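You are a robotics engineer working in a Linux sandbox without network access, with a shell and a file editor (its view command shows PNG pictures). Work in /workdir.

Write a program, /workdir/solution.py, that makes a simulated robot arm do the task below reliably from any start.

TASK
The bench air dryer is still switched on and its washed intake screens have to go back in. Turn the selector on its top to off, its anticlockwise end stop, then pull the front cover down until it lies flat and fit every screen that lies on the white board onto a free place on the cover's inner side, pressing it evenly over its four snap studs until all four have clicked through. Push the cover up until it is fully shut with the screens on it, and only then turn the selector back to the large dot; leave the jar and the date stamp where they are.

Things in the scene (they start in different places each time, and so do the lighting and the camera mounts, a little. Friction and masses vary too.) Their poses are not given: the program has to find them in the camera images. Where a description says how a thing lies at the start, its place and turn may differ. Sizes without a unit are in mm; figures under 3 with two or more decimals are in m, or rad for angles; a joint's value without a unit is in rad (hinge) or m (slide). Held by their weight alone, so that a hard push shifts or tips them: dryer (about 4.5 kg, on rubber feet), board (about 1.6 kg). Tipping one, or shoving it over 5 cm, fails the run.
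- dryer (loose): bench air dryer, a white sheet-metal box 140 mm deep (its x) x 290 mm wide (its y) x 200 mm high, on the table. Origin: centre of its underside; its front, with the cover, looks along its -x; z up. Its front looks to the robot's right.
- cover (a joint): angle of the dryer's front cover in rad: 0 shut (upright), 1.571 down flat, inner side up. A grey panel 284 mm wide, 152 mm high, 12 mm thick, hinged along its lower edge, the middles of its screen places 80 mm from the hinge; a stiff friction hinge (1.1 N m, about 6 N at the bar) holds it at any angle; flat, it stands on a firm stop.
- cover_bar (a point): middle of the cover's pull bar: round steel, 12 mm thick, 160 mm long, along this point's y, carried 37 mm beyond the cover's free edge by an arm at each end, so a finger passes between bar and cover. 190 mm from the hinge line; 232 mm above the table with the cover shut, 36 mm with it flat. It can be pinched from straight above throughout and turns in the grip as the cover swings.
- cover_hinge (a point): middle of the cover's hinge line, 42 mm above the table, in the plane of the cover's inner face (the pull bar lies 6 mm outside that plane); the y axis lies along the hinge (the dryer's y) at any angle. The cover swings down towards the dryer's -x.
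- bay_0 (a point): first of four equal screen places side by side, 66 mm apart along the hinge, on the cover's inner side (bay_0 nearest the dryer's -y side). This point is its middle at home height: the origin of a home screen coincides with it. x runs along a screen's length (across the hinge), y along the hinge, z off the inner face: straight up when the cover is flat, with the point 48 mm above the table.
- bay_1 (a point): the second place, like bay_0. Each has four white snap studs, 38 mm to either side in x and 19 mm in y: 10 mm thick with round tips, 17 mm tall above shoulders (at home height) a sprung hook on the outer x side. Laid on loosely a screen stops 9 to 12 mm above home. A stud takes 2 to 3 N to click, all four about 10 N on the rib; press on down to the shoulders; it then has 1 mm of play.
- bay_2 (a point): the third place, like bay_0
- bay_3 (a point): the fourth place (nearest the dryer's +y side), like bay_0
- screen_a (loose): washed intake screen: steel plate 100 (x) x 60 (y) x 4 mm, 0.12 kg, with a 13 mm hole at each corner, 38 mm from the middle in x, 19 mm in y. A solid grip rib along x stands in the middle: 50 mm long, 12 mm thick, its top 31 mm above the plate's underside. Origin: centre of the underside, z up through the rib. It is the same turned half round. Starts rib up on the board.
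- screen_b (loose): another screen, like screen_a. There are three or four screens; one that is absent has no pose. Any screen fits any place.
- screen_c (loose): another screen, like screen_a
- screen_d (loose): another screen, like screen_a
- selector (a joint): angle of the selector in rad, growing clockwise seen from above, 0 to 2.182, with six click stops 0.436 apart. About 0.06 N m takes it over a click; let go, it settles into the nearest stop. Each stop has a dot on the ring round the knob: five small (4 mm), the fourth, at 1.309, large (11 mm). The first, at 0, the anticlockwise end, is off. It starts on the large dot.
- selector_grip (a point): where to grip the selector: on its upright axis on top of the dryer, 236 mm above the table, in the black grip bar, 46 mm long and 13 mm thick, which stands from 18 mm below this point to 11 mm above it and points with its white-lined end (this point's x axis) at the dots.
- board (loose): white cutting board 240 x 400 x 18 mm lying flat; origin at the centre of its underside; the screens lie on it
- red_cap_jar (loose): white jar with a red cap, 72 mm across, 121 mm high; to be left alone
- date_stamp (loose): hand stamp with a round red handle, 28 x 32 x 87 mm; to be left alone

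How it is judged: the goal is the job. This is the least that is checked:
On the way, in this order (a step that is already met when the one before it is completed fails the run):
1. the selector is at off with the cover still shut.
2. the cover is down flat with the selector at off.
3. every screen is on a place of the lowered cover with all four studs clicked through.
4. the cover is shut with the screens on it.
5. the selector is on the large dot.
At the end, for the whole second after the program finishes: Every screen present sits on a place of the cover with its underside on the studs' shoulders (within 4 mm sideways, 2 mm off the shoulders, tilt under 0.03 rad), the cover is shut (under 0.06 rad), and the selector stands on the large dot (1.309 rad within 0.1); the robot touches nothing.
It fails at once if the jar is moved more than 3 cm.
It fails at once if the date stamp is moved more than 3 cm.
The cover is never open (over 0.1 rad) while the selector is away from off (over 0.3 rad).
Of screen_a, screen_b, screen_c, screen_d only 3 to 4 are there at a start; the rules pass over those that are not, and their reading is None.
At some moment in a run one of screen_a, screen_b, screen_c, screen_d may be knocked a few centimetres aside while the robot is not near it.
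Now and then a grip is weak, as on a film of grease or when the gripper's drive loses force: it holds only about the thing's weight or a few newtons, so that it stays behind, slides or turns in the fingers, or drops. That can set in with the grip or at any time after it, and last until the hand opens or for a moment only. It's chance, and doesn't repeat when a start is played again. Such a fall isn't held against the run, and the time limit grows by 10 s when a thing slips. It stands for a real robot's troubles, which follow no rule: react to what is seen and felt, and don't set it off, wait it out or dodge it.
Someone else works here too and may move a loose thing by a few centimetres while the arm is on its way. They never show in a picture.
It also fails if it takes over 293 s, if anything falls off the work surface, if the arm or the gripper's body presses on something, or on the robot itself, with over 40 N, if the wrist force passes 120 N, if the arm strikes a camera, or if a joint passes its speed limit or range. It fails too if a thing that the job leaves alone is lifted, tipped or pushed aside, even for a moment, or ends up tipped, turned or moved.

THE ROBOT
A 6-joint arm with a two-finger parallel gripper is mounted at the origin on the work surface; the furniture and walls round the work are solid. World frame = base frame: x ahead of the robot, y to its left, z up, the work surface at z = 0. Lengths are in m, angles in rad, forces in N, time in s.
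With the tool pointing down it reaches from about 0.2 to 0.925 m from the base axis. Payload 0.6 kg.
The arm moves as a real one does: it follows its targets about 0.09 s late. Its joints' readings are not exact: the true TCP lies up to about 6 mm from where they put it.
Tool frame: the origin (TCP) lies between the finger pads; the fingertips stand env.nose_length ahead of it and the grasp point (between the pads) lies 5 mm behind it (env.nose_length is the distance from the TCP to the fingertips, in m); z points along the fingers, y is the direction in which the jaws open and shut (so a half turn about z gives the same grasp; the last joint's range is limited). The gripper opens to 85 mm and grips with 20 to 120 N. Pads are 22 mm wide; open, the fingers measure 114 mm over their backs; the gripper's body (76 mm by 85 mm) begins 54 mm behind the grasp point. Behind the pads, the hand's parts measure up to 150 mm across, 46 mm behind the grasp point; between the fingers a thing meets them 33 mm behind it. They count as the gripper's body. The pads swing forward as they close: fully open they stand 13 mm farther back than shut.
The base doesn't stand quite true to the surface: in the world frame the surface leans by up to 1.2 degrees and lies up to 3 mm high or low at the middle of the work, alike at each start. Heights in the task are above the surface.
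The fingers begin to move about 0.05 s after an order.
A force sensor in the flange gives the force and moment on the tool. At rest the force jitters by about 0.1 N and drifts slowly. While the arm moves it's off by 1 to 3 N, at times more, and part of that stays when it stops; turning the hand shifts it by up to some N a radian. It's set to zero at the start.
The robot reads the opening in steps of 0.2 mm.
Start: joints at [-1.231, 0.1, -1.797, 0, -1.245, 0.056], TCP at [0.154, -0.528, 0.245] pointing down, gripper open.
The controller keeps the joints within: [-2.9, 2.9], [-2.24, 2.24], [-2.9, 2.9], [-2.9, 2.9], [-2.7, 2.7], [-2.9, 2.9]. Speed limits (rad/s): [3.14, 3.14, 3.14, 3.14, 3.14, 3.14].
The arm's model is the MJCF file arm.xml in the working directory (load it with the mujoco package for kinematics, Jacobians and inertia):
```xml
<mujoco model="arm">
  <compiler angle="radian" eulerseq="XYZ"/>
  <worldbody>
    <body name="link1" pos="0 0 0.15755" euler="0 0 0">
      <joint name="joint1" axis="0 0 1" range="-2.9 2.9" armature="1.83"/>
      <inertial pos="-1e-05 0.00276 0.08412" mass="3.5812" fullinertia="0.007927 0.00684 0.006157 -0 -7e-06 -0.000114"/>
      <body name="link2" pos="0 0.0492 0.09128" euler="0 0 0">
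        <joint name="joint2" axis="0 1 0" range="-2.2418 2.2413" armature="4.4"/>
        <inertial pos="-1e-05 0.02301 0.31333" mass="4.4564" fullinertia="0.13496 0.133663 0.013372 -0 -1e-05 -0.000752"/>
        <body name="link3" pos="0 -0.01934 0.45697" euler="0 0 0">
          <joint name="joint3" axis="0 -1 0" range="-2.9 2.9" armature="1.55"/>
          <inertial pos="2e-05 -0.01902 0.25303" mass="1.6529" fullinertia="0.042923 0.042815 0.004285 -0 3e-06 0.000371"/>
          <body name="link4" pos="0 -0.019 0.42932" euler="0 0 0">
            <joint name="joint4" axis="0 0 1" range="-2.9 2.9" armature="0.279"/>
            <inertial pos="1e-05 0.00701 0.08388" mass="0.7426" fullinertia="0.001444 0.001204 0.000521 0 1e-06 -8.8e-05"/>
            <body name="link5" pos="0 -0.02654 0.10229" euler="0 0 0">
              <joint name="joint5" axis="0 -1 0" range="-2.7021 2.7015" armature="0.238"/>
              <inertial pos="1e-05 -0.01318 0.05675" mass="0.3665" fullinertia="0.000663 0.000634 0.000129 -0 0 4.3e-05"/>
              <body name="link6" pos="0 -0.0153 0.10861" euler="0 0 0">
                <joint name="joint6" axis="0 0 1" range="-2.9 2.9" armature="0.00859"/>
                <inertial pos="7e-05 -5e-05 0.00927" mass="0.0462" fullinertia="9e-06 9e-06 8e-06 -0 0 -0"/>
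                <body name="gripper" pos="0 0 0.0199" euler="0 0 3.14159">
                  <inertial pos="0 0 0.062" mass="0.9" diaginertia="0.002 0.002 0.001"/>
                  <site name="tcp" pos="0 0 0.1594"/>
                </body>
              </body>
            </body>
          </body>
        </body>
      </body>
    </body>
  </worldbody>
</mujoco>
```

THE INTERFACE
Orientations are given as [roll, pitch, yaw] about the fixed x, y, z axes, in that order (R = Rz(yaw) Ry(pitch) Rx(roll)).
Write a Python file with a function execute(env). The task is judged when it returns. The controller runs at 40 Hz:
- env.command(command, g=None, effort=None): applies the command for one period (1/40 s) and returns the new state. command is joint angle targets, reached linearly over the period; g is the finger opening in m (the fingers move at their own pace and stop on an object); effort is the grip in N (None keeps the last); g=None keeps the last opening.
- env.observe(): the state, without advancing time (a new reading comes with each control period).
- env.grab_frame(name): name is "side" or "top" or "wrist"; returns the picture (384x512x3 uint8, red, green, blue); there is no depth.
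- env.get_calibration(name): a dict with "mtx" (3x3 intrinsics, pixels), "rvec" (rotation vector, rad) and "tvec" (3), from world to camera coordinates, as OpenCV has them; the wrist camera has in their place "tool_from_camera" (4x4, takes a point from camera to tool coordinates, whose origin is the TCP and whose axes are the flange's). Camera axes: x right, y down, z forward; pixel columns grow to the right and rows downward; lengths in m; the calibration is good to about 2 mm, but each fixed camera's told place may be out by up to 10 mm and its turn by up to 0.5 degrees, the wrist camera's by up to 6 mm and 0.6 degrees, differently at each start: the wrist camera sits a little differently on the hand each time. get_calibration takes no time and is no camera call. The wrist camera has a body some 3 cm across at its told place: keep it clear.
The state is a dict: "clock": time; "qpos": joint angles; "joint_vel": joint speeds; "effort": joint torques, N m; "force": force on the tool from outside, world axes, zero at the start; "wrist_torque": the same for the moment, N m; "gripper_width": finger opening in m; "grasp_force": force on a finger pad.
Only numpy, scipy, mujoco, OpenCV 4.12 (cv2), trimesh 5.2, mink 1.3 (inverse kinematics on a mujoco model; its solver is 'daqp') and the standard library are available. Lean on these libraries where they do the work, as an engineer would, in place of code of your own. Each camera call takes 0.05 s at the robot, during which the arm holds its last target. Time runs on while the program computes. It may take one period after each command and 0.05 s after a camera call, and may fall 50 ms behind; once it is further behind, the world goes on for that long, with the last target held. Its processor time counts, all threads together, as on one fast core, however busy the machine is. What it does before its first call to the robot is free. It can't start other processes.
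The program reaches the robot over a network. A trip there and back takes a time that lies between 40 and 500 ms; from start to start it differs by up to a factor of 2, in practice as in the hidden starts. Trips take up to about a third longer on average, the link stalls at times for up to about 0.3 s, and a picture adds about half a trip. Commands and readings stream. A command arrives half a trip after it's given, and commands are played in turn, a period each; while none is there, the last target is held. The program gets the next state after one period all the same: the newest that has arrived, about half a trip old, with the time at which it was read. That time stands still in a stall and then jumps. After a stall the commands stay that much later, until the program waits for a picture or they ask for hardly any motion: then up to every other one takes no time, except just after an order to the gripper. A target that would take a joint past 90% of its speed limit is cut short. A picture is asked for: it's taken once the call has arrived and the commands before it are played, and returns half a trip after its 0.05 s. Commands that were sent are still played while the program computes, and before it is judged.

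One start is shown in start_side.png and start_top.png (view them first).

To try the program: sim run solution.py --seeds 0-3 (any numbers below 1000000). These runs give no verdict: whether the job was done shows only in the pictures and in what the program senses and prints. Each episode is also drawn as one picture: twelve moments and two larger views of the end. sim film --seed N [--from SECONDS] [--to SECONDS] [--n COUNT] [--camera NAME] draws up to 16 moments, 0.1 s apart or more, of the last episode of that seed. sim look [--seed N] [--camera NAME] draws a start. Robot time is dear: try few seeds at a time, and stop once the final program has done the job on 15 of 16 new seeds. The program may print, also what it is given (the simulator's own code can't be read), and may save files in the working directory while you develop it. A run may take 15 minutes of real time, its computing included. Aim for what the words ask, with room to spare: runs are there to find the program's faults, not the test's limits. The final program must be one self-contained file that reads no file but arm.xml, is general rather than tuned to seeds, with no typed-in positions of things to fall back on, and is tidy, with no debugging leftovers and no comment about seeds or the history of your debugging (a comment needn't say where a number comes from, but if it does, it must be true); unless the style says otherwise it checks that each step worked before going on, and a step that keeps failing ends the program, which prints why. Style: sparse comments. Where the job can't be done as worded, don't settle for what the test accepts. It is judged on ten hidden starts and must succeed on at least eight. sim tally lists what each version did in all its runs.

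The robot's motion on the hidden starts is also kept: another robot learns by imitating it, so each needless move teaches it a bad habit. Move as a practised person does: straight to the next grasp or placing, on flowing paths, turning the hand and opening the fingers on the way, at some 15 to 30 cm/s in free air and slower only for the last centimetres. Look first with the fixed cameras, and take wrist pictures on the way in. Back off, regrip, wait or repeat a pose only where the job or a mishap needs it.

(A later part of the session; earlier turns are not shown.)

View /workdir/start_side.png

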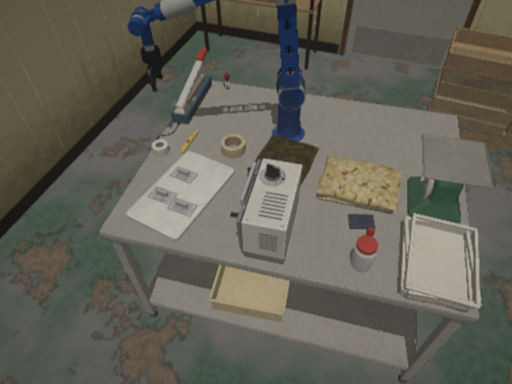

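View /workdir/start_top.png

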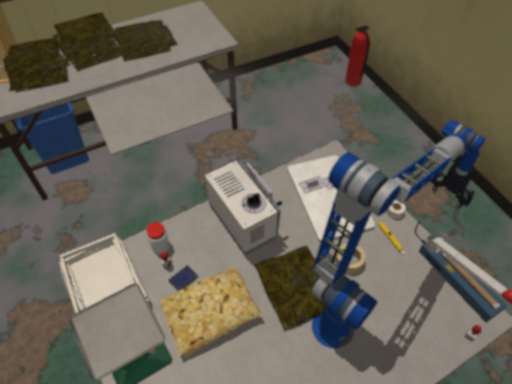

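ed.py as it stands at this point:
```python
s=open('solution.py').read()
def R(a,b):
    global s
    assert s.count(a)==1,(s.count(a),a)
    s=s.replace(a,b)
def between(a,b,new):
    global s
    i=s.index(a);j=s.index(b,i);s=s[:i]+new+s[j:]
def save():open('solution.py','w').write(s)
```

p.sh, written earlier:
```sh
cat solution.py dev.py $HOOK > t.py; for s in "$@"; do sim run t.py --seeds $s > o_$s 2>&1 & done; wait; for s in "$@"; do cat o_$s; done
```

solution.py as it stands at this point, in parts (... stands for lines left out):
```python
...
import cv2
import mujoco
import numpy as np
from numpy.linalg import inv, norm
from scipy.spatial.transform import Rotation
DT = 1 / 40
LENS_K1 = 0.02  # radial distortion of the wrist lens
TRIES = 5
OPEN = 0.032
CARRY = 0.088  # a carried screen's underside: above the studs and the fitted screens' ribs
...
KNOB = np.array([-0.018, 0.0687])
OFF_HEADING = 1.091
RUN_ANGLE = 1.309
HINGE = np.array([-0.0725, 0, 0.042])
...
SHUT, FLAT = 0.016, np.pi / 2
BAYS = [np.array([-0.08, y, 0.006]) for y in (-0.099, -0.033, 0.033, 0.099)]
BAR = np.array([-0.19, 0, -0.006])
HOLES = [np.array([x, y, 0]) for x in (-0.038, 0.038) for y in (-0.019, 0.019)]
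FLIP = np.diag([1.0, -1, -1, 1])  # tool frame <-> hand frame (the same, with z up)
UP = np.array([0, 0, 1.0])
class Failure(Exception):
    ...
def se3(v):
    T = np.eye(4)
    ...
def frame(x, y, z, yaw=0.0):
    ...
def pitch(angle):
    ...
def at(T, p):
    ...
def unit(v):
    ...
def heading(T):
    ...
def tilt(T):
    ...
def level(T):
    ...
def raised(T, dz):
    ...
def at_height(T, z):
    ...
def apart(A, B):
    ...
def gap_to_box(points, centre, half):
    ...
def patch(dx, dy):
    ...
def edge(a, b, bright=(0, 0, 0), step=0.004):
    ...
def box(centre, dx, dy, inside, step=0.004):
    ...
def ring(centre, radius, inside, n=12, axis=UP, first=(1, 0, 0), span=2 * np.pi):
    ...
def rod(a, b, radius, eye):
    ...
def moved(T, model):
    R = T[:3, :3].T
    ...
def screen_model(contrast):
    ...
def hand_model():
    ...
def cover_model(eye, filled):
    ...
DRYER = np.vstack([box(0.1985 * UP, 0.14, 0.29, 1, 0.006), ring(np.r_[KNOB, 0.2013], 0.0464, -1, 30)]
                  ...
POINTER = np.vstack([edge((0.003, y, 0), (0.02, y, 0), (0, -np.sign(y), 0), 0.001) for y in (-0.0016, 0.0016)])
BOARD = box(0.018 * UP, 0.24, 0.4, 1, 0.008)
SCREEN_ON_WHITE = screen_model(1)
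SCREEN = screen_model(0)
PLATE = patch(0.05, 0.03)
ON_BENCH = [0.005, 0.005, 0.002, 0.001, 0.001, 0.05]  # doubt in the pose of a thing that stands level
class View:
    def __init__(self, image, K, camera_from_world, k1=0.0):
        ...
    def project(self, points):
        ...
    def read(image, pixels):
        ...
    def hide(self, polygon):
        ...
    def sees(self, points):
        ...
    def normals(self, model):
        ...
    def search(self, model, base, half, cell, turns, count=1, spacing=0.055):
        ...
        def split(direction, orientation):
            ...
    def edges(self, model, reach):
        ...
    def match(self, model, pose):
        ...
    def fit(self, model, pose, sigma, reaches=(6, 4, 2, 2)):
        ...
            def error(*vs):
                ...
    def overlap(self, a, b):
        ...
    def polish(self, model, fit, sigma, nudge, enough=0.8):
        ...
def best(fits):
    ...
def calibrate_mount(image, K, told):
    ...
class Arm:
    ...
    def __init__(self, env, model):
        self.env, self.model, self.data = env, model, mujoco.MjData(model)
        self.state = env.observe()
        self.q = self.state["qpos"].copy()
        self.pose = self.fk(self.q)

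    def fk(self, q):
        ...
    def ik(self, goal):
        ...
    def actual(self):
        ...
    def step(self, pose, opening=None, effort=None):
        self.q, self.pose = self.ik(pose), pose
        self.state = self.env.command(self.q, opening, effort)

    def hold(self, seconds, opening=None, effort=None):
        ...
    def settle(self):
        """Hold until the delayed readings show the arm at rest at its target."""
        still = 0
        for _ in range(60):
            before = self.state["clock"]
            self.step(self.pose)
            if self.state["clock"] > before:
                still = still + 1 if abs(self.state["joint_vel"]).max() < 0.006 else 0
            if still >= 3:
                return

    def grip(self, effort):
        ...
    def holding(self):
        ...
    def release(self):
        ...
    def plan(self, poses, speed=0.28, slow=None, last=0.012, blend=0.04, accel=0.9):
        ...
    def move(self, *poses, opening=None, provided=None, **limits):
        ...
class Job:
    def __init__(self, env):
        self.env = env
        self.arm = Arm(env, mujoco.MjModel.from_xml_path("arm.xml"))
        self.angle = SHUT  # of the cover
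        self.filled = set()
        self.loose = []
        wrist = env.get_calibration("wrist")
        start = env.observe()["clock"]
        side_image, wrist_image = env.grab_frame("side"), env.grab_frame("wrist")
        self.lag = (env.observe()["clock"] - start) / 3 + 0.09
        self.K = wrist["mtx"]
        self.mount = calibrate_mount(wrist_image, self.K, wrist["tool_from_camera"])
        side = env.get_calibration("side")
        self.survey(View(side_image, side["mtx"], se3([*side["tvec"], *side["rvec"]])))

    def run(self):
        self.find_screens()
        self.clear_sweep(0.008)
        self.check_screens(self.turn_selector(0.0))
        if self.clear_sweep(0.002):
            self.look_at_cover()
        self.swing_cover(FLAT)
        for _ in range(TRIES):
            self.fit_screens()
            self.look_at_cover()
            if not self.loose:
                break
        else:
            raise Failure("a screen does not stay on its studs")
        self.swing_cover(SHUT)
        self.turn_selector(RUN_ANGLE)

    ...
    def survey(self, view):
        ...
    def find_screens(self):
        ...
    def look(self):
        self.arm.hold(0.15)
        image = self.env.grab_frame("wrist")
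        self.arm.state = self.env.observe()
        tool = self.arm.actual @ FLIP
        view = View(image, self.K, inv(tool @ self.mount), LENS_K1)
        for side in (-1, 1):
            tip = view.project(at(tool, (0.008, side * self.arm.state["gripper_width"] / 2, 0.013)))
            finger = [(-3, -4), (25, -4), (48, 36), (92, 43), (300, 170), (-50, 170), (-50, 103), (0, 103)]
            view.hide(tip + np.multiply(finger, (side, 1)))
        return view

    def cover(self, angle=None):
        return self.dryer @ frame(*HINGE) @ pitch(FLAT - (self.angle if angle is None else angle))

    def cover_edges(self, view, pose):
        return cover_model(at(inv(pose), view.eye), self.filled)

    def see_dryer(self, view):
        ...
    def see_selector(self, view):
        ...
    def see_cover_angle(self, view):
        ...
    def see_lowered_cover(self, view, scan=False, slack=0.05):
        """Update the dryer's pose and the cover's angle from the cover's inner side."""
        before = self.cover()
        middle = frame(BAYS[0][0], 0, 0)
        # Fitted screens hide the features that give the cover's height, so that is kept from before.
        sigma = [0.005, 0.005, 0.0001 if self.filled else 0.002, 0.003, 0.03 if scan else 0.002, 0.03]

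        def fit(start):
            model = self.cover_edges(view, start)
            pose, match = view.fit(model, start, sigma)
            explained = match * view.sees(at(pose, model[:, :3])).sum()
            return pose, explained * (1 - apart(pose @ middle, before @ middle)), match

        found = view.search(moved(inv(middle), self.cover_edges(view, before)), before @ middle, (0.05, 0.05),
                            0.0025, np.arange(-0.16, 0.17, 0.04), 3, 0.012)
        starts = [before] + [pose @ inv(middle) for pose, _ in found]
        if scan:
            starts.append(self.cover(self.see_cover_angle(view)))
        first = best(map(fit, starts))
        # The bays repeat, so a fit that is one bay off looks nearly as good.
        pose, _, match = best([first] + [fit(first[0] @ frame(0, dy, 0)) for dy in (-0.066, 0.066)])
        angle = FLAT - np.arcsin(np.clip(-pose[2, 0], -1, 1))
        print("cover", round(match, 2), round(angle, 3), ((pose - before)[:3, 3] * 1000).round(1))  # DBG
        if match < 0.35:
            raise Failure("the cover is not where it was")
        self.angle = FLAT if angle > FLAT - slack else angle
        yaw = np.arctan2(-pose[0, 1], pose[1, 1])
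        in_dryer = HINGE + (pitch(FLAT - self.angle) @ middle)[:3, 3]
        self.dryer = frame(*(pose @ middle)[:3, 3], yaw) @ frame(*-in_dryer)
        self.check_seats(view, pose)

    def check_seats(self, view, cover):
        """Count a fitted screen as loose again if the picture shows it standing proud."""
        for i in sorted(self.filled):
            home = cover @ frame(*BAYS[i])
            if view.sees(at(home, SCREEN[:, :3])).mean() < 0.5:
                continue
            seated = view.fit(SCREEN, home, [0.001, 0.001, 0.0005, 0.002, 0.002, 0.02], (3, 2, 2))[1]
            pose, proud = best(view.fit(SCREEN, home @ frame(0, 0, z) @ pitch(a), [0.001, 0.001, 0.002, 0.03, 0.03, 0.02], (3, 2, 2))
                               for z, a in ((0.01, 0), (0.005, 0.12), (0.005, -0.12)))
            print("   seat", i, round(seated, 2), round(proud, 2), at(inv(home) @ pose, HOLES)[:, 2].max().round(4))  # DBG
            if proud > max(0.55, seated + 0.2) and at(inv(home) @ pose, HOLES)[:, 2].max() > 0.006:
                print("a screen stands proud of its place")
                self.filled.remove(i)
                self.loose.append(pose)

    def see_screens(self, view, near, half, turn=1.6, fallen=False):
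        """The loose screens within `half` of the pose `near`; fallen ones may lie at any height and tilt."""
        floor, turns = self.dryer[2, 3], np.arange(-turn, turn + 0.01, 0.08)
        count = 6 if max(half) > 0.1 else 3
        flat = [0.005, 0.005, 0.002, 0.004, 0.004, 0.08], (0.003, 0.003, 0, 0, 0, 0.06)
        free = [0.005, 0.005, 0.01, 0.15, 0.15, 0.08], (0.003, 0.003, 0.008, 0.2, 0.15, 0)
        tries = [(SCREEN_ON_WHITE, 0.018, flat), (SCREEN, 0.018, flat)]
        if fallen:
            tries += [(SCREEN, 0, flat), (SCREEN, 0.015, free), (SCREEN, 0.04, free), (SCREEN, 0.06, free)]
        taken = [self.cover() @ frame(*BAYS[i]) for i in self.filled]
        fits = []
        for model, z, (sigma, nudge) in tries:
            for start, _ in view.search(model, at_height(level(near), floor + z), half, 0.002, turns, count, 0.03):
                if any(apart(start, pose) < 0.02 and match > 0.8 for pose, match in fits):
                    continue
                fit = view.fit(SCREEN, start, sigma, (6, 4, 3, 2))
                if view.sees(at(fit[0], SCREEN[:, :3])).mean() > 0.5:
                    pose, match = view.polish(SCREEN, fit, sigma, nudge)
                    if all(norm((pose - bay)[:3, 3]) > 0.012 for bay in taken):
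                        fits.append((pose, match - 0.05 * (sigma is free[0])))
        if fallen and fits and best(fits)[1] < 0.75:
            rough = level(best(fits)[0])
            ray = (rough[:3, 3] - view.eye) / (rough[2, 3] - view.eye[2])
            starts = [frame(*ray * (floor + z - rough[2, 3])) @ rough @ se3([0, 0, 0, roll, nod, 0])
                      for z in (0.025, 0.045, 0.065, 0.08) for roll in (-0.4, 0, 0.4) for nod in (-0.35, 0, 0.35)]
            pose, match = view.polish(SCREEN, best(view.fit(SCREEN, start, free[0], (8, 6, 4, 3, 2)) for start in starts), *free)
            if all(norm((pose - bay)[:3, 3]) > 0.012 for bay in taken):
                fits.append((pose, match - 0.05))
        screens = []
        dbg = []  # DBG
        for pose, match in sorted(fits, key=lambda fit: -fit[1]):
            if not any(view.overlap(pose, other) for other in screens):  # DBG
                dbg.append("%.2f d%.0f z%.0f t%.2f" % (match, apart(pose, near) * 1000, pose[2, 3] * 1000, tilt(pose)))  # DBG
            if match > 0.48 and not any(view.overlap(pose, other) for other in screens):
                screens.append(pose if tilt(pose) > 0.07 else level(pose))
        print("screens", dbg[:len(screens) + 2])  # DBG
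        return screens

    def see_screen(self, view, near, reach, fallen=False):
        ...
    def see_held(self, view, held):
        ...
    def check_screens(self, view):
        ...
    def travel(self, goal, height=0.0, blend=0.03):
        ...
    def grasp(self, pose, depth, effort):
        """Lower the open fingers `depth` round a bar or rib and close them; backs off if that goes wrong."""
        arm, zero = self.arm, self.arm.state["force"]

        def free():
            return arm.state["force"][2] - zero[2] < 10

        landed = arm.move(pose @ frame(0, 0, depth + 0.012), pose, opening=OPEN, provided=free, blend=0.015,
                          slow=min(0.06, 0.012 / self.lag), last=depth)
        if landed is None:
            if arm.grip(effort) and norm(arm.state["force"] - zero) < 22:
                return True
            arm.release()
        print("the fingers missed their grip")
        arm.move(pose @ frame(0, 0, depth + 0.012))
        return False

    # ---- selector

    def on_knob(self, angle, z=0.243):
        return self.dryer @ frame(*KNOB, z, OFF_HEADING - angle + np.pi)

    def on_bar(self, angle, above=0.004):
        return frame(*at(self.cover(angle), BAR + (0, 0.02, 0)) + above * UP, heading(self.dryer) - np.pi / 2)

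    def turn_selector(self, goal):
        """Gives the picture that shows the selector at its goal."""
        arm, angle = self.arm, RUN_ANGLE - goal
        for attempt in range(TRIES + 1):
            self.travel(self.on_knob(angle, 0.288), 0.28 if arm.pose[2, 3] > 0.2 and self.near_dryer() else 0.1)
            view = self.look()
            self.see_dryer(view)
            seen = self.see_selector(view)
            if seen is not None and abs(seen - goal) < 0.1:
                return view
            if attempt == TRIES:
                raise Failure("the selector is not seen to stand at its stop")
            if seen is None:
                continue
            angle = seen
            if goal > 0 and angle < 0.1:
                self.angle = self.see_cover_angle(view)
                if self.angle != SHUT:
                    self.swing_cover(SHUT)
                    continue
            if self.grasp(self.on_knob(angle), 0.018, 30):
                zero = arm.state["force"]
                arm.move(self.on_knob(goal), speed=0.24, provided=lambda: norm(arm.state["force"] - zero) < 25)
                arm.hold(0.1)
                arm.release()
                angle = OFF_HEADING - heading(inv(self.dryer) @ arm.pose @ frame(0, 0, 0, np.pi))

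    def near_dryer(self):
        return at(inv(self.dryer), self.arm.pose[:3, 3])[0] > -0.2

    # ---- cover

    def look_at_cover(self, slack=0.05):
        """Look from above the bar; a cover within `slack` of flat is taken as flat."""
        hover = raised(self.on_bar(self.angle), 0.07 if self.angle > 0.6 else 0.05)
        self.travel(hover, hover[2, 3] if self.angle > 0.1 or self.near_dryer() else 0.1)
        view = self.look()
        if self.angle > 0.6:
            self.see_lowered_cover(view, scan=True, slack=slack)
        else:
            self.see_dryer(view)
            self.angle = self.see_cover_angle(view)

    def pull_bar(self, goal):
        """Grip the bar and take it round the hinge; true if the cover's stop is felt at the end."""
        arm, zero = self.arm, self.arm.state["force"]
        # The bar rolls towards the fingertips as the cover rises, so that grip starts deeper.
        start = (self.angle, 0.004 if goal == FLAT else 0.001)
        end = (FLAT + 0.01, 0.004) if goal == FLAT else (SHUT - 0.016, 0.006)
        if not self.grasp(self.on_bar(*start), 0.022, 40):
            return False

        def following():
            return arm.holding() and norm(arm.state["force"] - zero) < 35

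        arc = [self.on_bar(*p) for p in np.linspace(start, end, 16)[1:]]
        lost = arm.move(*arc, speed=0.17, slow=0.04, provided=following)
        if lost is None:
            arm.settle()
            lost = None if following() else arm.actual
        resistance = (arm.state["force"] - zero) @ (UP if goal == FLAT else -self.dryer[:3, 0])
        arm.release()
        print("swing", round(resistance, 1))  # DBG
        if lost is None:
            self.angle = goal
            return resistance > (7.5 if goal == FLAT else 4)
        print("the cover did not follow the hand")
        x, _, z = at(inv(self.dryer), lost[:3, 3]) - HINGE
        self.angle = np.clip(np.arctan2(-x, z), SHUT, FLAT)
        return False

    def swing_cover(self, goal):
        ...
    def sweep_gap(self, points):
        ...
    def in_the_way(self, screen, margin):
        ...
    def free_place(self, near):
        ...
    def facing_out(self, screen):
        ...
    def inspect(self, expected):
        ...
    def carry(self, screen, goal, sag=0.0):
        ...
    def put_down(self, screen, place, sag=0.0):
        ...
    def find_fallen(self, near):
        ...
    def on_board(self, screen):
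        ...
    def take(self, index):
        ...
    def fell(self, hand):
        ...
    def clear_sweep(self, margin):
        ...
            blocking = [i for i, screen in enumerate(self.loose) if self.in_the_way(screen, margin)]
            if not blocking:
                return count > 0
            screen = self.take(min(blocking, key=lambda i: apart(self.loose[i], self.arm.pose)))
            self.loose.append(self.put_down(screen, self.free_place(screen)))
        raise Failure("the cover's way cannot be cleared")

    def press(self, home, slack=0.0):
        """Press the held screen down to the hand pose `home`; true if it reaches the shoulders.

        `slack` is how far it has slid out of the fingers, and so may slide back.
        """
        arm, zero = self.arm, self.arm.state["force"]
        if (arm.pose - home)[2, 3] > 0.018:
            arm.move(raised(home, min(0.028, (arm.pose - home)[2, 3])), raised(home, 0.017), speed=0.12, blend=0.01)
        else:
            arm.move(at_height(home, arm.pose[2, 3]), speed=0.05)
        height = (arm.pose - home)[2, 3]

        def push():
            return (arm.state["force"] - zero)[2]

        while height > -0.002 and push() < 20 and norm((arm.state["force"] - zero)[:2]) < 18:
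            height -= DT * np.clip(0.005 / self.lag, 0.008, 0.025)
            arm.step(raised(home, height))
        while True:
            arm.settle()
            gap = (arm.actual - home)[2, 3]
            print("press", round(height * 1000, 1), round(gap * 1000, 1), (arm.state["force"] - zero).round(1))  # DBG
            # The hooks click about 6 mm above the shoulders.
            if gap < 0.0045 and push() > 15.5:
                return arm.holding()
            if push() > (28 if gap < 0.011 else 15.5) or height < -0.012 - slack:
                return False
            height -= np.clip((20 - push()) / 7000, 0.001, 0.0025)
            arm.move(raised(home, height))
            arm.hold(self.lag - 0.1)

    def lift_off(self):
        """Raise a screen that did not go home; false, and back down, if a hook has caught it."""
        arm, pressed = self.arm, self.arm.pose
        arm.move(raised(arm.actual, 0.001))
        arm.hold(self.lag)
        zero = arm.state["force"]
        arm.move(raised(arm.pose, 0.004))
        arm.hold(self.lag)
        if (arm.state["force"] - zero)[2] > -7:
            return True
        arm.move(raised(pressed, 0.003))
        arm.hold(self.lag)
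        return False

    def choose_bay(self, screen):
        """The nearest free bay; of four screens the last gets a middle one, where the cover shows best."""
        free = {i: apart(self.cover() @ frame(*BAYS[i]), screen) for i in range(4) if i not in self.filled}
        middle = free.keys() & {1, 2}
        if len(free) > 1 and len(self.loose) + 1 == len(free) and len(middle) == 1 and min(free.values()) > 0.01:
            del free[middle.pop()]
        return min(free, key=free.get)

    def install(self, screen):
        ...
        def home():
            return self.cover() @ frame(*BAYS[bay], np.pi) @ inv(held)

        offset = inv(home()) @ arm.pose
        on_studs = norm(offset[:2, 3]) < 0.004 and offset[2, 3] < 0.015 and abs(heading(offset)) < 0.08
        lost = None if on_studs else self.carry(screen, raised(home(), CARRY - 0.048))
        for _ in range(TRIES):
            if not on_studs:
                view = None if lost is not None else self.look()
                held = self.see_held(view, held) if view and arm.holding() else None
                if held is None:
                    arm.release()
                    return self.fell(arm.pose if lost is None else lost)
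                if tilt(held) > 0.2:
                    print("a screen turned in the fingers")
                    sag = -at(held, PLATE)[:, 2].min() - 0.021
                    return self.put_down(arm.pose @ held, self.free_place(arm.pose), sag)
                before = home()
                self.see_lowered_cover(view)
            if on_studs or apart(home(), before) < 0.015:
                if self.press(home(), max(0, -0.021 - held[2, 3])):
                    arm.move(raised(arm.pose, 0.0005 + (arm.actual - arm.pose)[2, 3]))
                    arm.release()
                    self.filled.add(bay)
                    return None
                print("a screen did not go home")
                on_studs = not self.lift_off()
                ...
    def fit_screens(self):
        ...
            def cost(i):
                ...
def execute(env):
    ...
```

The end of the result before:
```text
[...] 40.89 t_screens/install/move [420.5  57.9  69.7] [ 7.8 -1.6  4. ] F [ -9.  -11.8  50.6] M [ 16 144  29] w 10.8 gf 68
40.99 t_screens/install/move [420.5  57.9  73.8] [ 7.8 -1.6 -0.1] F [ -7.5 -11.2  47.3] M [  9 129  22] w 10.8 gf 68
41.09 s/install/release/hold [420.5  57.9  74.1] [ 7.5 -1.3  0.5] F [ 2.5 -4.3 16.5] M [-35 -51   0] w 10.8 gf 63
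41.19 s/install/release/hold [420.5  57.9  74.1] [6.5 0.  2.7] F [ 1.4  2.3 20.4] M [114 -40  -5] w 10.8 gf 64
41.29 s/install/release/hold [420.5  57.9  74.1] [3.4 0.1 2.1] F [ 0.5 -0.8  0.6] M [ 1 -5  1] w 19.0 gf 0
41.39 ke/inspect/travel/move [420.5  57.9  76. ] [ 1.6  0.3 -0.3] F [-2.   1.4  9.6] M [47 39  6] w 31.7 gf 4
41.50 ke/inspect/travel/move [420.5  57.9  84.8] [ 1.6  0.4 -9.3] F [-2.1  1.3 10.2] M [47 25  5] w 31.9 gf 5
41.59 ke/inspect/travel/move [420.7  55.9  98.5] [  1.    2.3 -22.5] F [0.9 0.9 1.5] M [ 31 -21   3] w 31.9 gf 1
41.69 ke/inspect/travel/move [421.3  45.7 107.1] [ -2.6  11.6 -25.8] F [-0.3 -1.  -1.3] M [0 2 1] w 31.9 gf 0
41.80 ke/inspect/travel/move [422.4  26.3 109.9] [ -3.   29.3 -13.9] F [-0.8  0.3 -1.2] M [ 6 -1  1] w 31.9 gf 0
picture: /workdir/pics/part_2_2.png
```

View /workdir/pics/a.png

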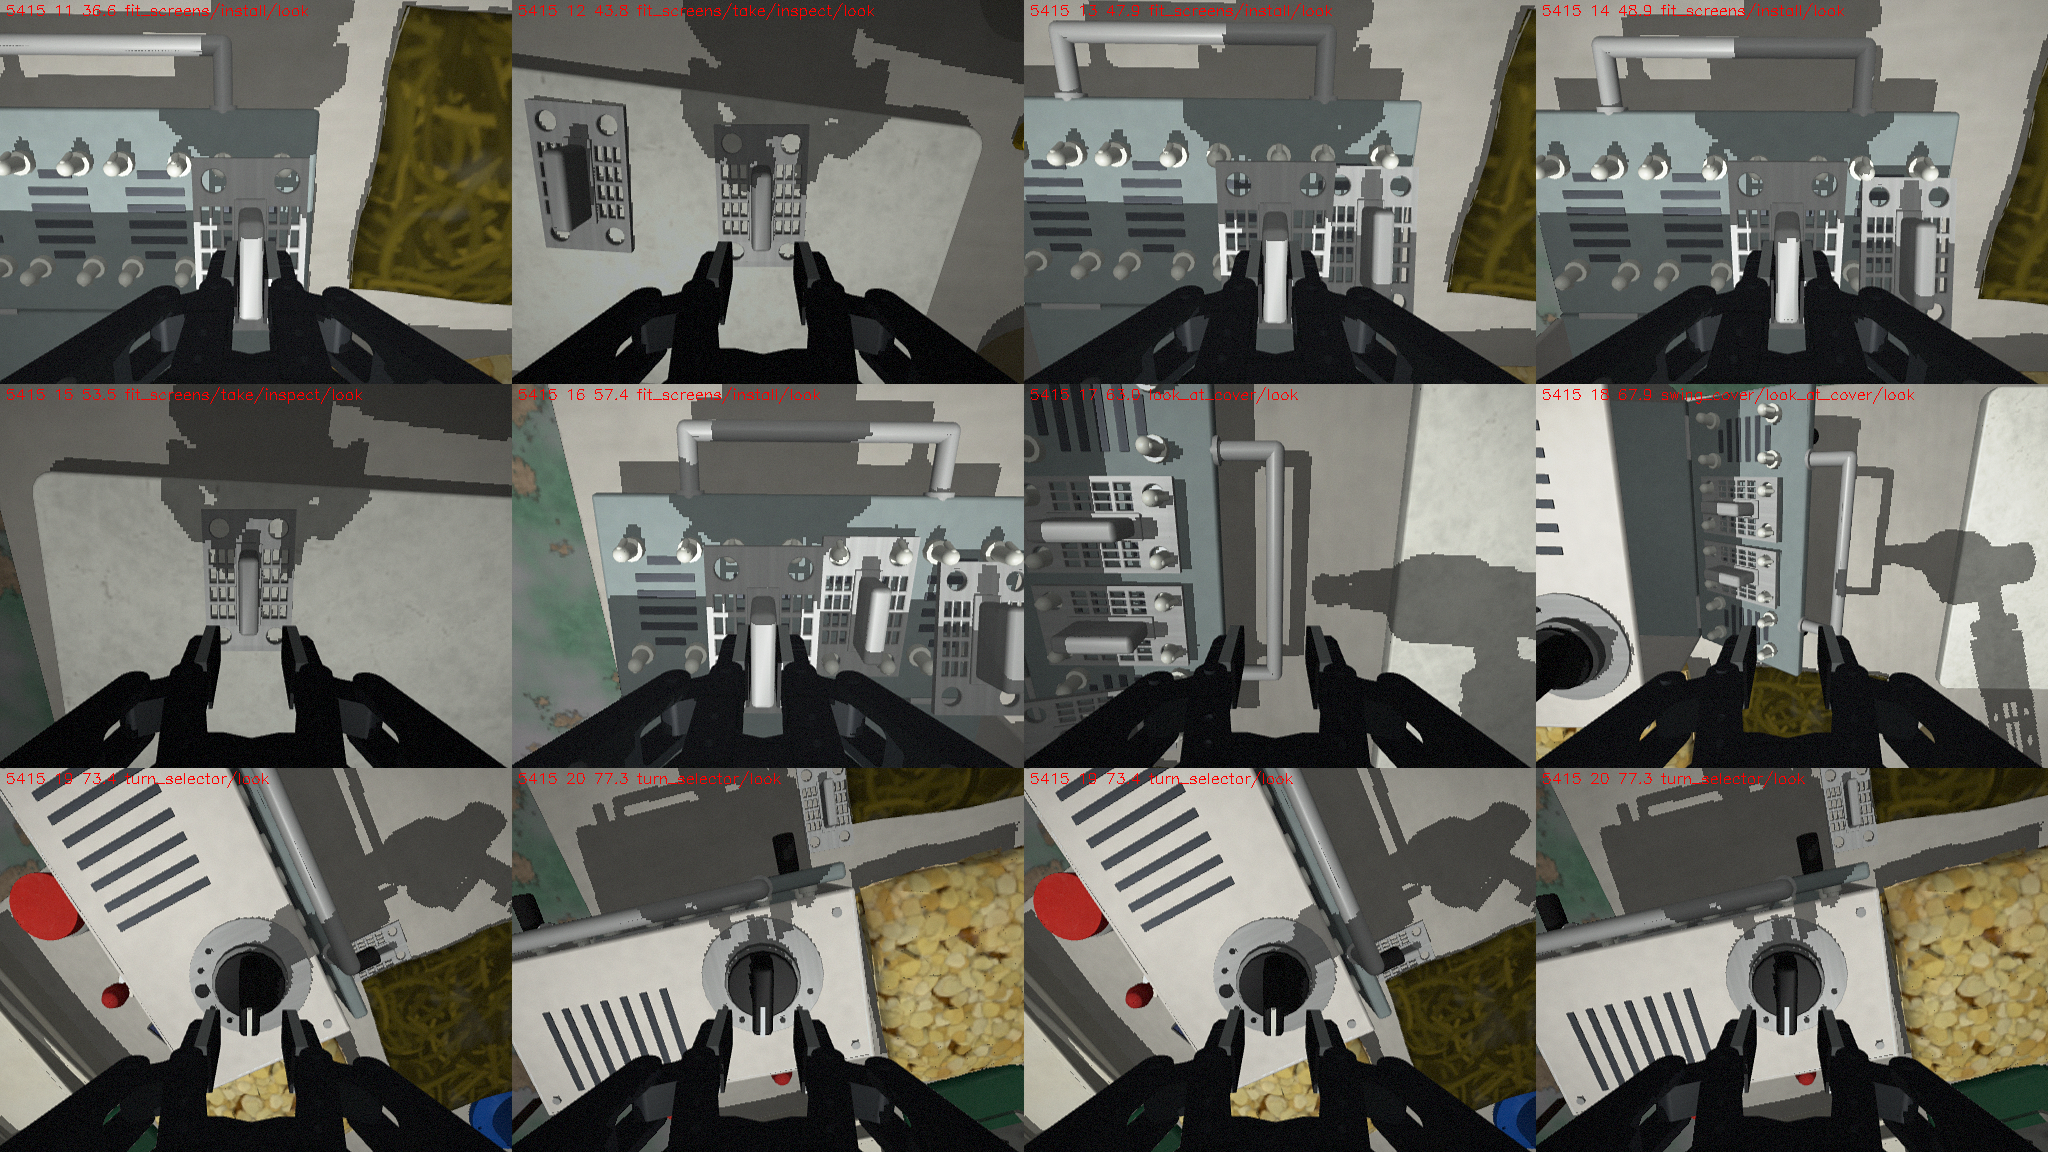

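```bash
cd /workdir; grep -h "seat" o_2; grep -h "  seat" o_4 o_0 o_36 | awk '{print $3}' | sort -n | head -8 | xargs; python - <<'E'
from ed import *
import ed
R("""        self.arm.state = self.env.observe()
        tool""","""        self.arm.state = self.env.observe()
        self.zero = self.arm.state["force"]  # pictures are taken at rest, in free air
        tool""")
R("    def cover(self, angle=None):",'''    def force(self):
        return self.arm.state["force"] - self.zero

    def cover(self, angle=None):''')
R("        self.loose = []\n","        self.loose = []\n        self.zero = np.zeros(3)\n")
R("self.filled = set()","self.filled = []  # bays, in the order of filling")
R("self.filled.add(bay)","self.filled.append(bay)")
between("        arm, zero = self.arm, self.arm.state[\"force\"]\n\n        def free","        if landed is None","""        arm = self.arm
        landed = arm.move(pose @ frame(0, 0, depth + 0.012), pose, opening=OPEN, blend=0.015, last=depth,
                          slow=min(0.06, 0.012 / self.lag), provided=lambda: self.force()[2] < 10)
""")
R("""                zero = arm.state["force"]
                arm.move(self.on_knob(goal)""","                arm.move(self.on_knob(goal)")
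R("""        arm, zero = self.arm, self.arm.state["force"]
        # The bar""","        arm = self.arm\n        # The bar")
R("""norm(arm.state["force"] - zero) < 35""","norm(self.force()) < 32")
between("    def press(","    def choose_bay",'''    def press(self, home, slack=0.0):
        """Press the held screen down to the hand pose `home`; true if it reaches the shoulders.

        `slack` is how far it has slid out of the fingers, and so may slide back.
        """
        arm = self.arm
        if (arm.pose - home)[2, 3] > 0.018:
            arm.move(raised(home, min(0.028, (arm.pose - home)[2, 3])), raised(home, 0.017), speed=0.12, blend=0.01)
        else:
            arm.move(at_height(home, arm.pose[2, 3]), speed=0.05)
        height = (arm.pose - home)[2, 3]

        # A screen meets the hooks 12 mm or less above home and clicks through at about 6 mm.
        def gap():
            return (arm.actual - home)[2, 3]

        def blocked():
            return norm(self.force()[:2]) > 16 or self.force()[2] > (10 if gap() > 0.013 else 28)

        while height > -0.002 and self.force()[2] < 20:
            if blocked():
                return False
            height -= DT * np.clip(0.005 / self.lag, 0.008, 0.025)
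            arm.step(raised(home, height))
        while True:
            arm.settle()
            print("press", round(height * 1000, 1), round(gap() * 1000, 1), self.force().round(1))  # DBG
            if gap() < 0.0045 and self.force()[2] > 15.5:
                return arm.holding()
            if blocked() or height < -0.012 - slack:
                return False
            height -= np.clip((20 - self.force()[2]) / 7000, 0.001, 0.0025)
            arm.move(raised(home, height))
            arm.hold(self.lag - 0.1)

    def lift_off(self, home):
        """Raise a screen that did not go home; false, and back down, if a hook has caught it."""
        arm, low = self.arm, self.arm.actual[2, 3]
        if low > home[2, 3] + 0.012:
            return True
        arm.move(at_height(arm.pose, low + 0.005))
        arm.hold(self.lag)
        if self.force()[2] > -7:
            return True
        arm.move(at_height(arm.pose, low))
        arm.hold(self.lag)
        return False

''')
R("self.lift_off()","self.lift_off(home())")
ed.s=ed.s.replace('norm(arm.state["force"] - zero)','norm(self.force())').replace('(arm.state["force"] - zero) @','self.force() @')
between("    def check_seats","    def see_screens",'''    def check_seats(self, view, cover):
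        """Count a fitted screen as loose again if the picture does not show it home."""
        for i in list(self.filled):
            home = cover @ frame(*BAYS[i])
            if view.sees(at(home, SCREEN[:, :3])).mean() < 0.5:
                continue
            seated = view.fit(SCREEN, home, [0.001, 0.001, 0.0005, 0.002, 0.002, 0.02], (3, 2, 2))[1]
            sigma = [0.001, 0.001, 0.002, 0.03, 0.03, 0.02]
            pose, proud = best(view.fit(SCREEN, home @ frame(0, 0, z) @ pitch(a), sigma, (3, 2, 2))
                               for z, a in ((0.01, 0), (0.005, 0.12), (0.005, -0.12)))
            print("   seat", i, round(seated, 2), round(proud, 2), at(inv(home) @ pose, HOLES)[:, 2].max().round(4))  # DBG
            if seated < 0.38 or (proud > seated + 0.2 and at(inv(home) @ pose, HOLES)[:, 2].max() > 0.006):
                print("a screen is not home on its studs")
                self.filled.remove(i)
                self.loose.append(raised(home, 0.01))

''')
R("        self.check_seats(view, pose)\n","        if self.angle == FLAT:\n            self.check_seats(view, pose)\n")
R("def on_bar(self, angle, above=0.004):","def on_bar(self, angle, above=0.004, along=0.02):")
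R("BAR + (0, 0.02, 0))","BAR + (0, along, 0))")
R("def look_at_cover(self, slack=0.05):","def look_at_cover(self, slack=0.05, along=0.02):")
R("hover = raised(self.on_bar(self.angle), 0.07","hover = raised(self.on_bar(self.angle, along=along), 0.07")
R("""            self.look_at_cover()
            if not self.loose:""","""            self.look_at_cover(along=max(0, BAYS[self.filled[-1]][1] + 0.015))  # with the last screen in view
            if not self.loose:""")
# stalls
R("""        self.state = self.env.command(self.q, opening, effort)
""","""        clock = self.state["clock"]
        self.state = self.env.command(self.q, opening, effort)
        self.fresh = self.fresh + 1 if self.state["clock"] > clock else 0
""")
R("        self.pose = self.fk(self.q)\n","        self.pose = self.fk(self.q)\n        self.fresh = 0  # readings since the link last stalled\n")
between("        still = 0\n","    def grip(","""        still = 0
        for _ in range(60):
            self.step(self.pose)
            still = still + 1 if abs(self.state["joint_vel"]).max() < 0.006 else 0
            if still >= 3 and self.fresh >= 7:
                return

""")
save()
E
grep -n "zero" solution.py; python - <<'E'
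import pickle,numpy as np
for f in('5415','3030'):
    P,L=pickle.load(open(f'/workdir/data/r{f}.pkl','rb'));d=np.diff([l[3]['clock'] for l in L]);print((d<=0).mean(),len(d),np.unique(d.round(3),return_counts=True)[0][:12])
E
```

```text
       seat 3 0.11 0.16 0.0098
       seat 3 0.12 0.19 0.0113
       seat 2 0.76 0.6 0.0071
       seat 3 0.14 0.21 0.0107
       seat 1 0.71 0.53 0.0127
       seat 2 0.62 0.46 0.0069
0.25 0.29 0.4 0.48 0.59 0.62 0.65 0.65
91:# One row per edge point: position, direction to the brighter side (zero if either may be), tangent.
185:        self.clear = np.zeros(self.grey.shape, np.uint8)
236:            template = np.zeros((2 * k + 1, 2 * k + 1, channels.sum()), np.float32)
256:        peak = np.zeros_like(rise, bool)
276:        v, prior = np.zeros(6), 1 / np.square(sigma)
301:        steps = np.diag(nudge)[np.flatnonzero(nudge)]
347:        q, J = self.q.copy(), np.zeros((6, 6))
448:        self.zero = np.zeros(3)
511:        self.zero = self.arm.state["force"]  # pictures are taken at rest, in free air
521:        return self.arm.state["force"] - self.zero
0.018281535648994516 2735 [0.    0.008 0.017 0.025 0.033 0.042 0.05  0.058 0.067 0.092 0.117 0.142]
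0.014925373134328358 2144 [0.    0.008 0.017 0.025 0.033 0.075 0.108 0.15  0.208 0.225 0.233 0.317]
```

```bash
cd /workdir; sed -i 's/seated < 0.38/seated < 0.3/' solution.py; HOOK=hook.py sh p.sh 2 9 14 26 | grep -v "^    \(held 0.[6-9]\|survey\|board\|selector 0.9\|dryer 0.9\|screens \[\]\)"
```

```text
seed 2: ran (68.95 s, 3.55 s of it while the program computed)
  peaks (forces smoothed over 0.04 s; joint_speed as a share of its limit): {'wrist_N': 18.96, 'joint_speed': 0.52}; upsets: ['dryer was moved 19 mm at 34.1 s', 'screen_d knocked at 48.4 s']
  printed:
    id 5415
    screens ['0.83 d81 z22 t0.00', '0.83 d81 z17 t0.00', '0.83 d80 z19 t0.00', '0.28 d56 z15 t0.00']
    dryer 0.83 [ 2.  -0.5  2.6]
    >>> hook turn_selector/move 7.4417
    >>> hook pull_bar/move 15.75
    swing 3.6
    the cover did not follow the hand
    angle 0.833 0.59 [0.05 0.04 0.06]
    cover 0.7 0.805 [-0.2 -2.4  1.6]
    swing 5.3
    angle 1.571 0.76 [0.   0.   0.76]
    cover 0.86 1.55 [ 0.1  0.  -1.5]
    screens ['0.87 d1 z21 t0.00']
    >>> hook install/carry/move 27.675
    a screen slipped from the fingers
    screens ['0.66 d24 z50 t0.45', '0.45 d60 z14 t0.00', '0.42 d60 z12 t0.06']
    cover 0.83 1.571 [-0.6 -0.7  0.1]
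    a screen did not go home
    cover 0.88 1.572 [16.8 -8.5 -0.5]
    cover 0.84 1.571 [-0.1 -0.1  0.7]
    press -2.3 -0.5 [-2.9 -1.2 16.5]
    screens ['0.91 d1 z22 t0.00']
    cover 0.78 1.569 [ 0.  -0.   0.1]
       seat 3 0.74 0.47 0.0096
    press -2.3 0.4 [-4.2 -1.4 19.6]
    screens ['0.84 d1 z22 t0.00']
    cover 0.72 1.569 [ 0.8 -0.2 -0. ]
       seat 3 0.75 0.36 0.0086
       seat 2 0.61 0.59 0.0084
    press -2.3 0.5 [-4.7 -1.1 19. ]
    angle 1.571 0.56 [0.   0.   0.56]
    cover 0.68 1.57 [-0.2  0.2 -0.1]
       seat 2 0.68 0.74 0.0049
       seat 1 0.74 0.53 0.0118
    swing 8.8
    angle 0.024 0.49 [0.36 0.34 0.08]
    done: the screens are in, the cover is shut, the selector is on the large dot
seed 2 drawn, picture: /workdir/pics/film_40_2.png
1 run
seed 9: ran (70.98 s, 3.45 s of it while the program computed)
  peaks (forces smoothed over 0.04 s; joint_speed as a share of its limit): {'wrist_N': 17.46, 'joint_speed': 0.52}; upsets: ['dryer was moved 22 mm at 22.2 s', 'screen_d knocked at 36.0 s']
  printed:
    id 5124
    screens ['0.85 d83 z19 t0.00', '0.80 d87 z20 t0.00', '0.69 d82 z18 t0.00', '0.63 d83 z17 t0.00', '0.24 d69 z17 t0.00']
    swing 9.8
    angle 1.516 0.65 [0.   0.   0.22]
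    cover 0.93 1.557 [-0.1  1.6  0.6]
    screens ['0.77 d1 z22 t0.00']
    cover 0.75 1.571 [-0.8 -0.6  0.9]
    a screen did not go home
    cover 0.76 1.571 [-19.5 -10.8   0.5]
    cover 0.77 1.571 [ 0.5  0.2 -0.2]
    press -2.5 -0.8 [-3.8 -0.2 18.1]
    screens ['0.81 d3 z22 t0.00']
    cover 0.73 1.571 [ 0.2 -0.5 -0. ]
       seat 3 0.76 0.48 0.0089
    press -2.5 -0.3 [-4.  -0.4 17.9]
    screens ['0.80 d1 z21 t0.00']
    a screen slipped from the fingers
    screens ['0.77 d2 z22 t0.00', '0.27 d53 z64 t0.15', '0.26 d55 z54 t0.28']
    cover 0.67 1.569 [2.  1.2 0.1]
       seat 2 0.42 0.42 0.0078
    press -2.5 0.1 [-5.8  0.1 16.2]
    screens ['0.79 d3 z22 t0.00']
    cover 0.68 1.571 [-0.6 -1.4 -0. ]
       seat 3 0.76 0.43 0.0084
       seat 2 0.79 0.59 0.0109
       seat 0 0.82 0.57 0.012
    press -2.5 -0.3 [-3.1  0.4 15. ]
    press -3.5 -0.6 [-4.6 -1.  16.9]
    angle 1.571 0.46 [0.   0.   0.46]
    cover 0.78 1.575 [ 0.1  1.  -0. ]
       seat 2 0.41 0.68 0.0059
       seat 0 0.72 0.67 0.009
       seat 1 0.76 0.51 0.009
    swing 9.2
    angle 0.024 0.46 [0.21 0.19 0.01]
    done: the screens are in, the cover is shut, the selector is on the large dot
seed 9 drawn, picture: /workdir/pics/film_41_9.png
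1 run
seed 14: ran (51.73 s, 2.59 s of it while the program computed)
  peaks (forces smoothed over 0.04 s; joint_speed as a share of its limit): {'wrist_N': 18.58, 'joint_speed': 0.51}
  printed:
    id 7206
    screens ['0.87 d77 z18 t0.00', '0.74 d81 z19 t0.00', '0.68 d79 z17 t0.00', '0.24 d69 z18 t0.00']
    dryer 0.83 [31.4  3.4 -0.8]
    selector 0.16 -0.04
    dryer 0.89 [-0.6 -0.   1.6]
    dryer 0.8 [-0.1 -0.3 -2.3]
    screens ['0.76 d2 z15 t0.00']
    swing 9.8
    angle 1.508 0.6 [0.   0.   0.22]
    cover 0.88 1.557 [-0.1  1.6  1.6]
    screens ['0.79 d2 z21 t0.00']
    cover 0.9 1.571 [-0.5 -0.9  0.7]
    press -2.4 -0.1 [-3.5  0.3 19.6]
    screens ['0.75 d1 z21 t0.00']
    cover 0.81 1.569 [ 0.  -0.1  0. ]
       seat 3 0.73 0.42 0.0109
    press -2.4 0.2 [-4.2  0.8 18.3]
    screens ['0.78 d1 z22 t0.00']
    cover 0.8 1.573 [ 0.7  0.1 -0.1]
       seat 3 0.71 0.42 0.0087
       seat 2 0.73 0.48 0.0096
    press -2.4 0.6 [-3.4  0.1 17.6]
    angle 1.571 0.59 [0.   0.   0.59]
    cover 0.72 1.577 [ 0.6  0.6 -0. ]
       seat 2 0.59 0.42 0.0086
       seat 1 0.7 0.56 0.0121
    swing 8.4
    dryer 0.84 [-1.8 -0.8 -2.5]
    angle 0.063 0.42 [0.26 0.29 0.11]
    dryer 0.89 [0.3 0.3 1.4]
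    done: the screens are in, the cover is shut, the selector is on the large dot
seed 14 drawn, picture: /workdir/pics/film_42_14.png
1 run
seed 26: ran (57.15 s, 2.55 s of it while the program computed)
  peaks (forces smoothed over 0.04 s; joint_speed as a share of its limit): {'wrist_N': 16.7, 'joint_speed': 0.52}
  printed:
    id 2015
    screens ['0.96 d90 z18 t0.00', '0.90 d84 z19 t0.00', '0.65 d85 z17 t0.00', '0.26 d95 z17 t0.00']
    screens ['0.80 d2 z21 t0.00']
    screens ['0.76 d6 z15 t0.00']
    swing 9.6
    angle 1.516 0.55 [0.   0.   0.25]
    cover 0.87 1.561 [0.9 2.  0.8]
    screens ['0.88 d2 z22 t0.00']
    cover 0.9 1.569 [-0.  -0.8  0.2]
    press -2.2 0.5 [-3.9  0.4 16.5]
    screens ['0.80 d1 z22 t0.00']
    cover 0.85 1.569 [-0.2 -0.6  0. ]
       seat 1 0.7 0.41 0.0088
    press -2.2 0.2 [-4.2  1.1 17.3]
    screens ['0.81 d3 z21 t0.00']
    cover 0.71 1.573 [-0.8 -0.1 -0. ]
       seat 1 0.75 0.51 0.0078
       seat 2 0.67 0.47 0.009
    press -2.2 -0.1 [-4.1  0.2 18. ]
    angle 1.571 0.54 [0.   0.   0.54]
    cover 0.83 1.579 [1.3 0.8 0. ]
       seat 2 0.82 0.61 0.0093
       seat 3 0.74 0.52 0.0111
    swing 8.7
    angle 0.016 0.54 [0.41 0.41 0.05]
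    done: the screens are in, the cover is shut, the selector is on the large dot
seed 26 drawn, picture: /workdir/pics/film_43_26.png
1 run
```

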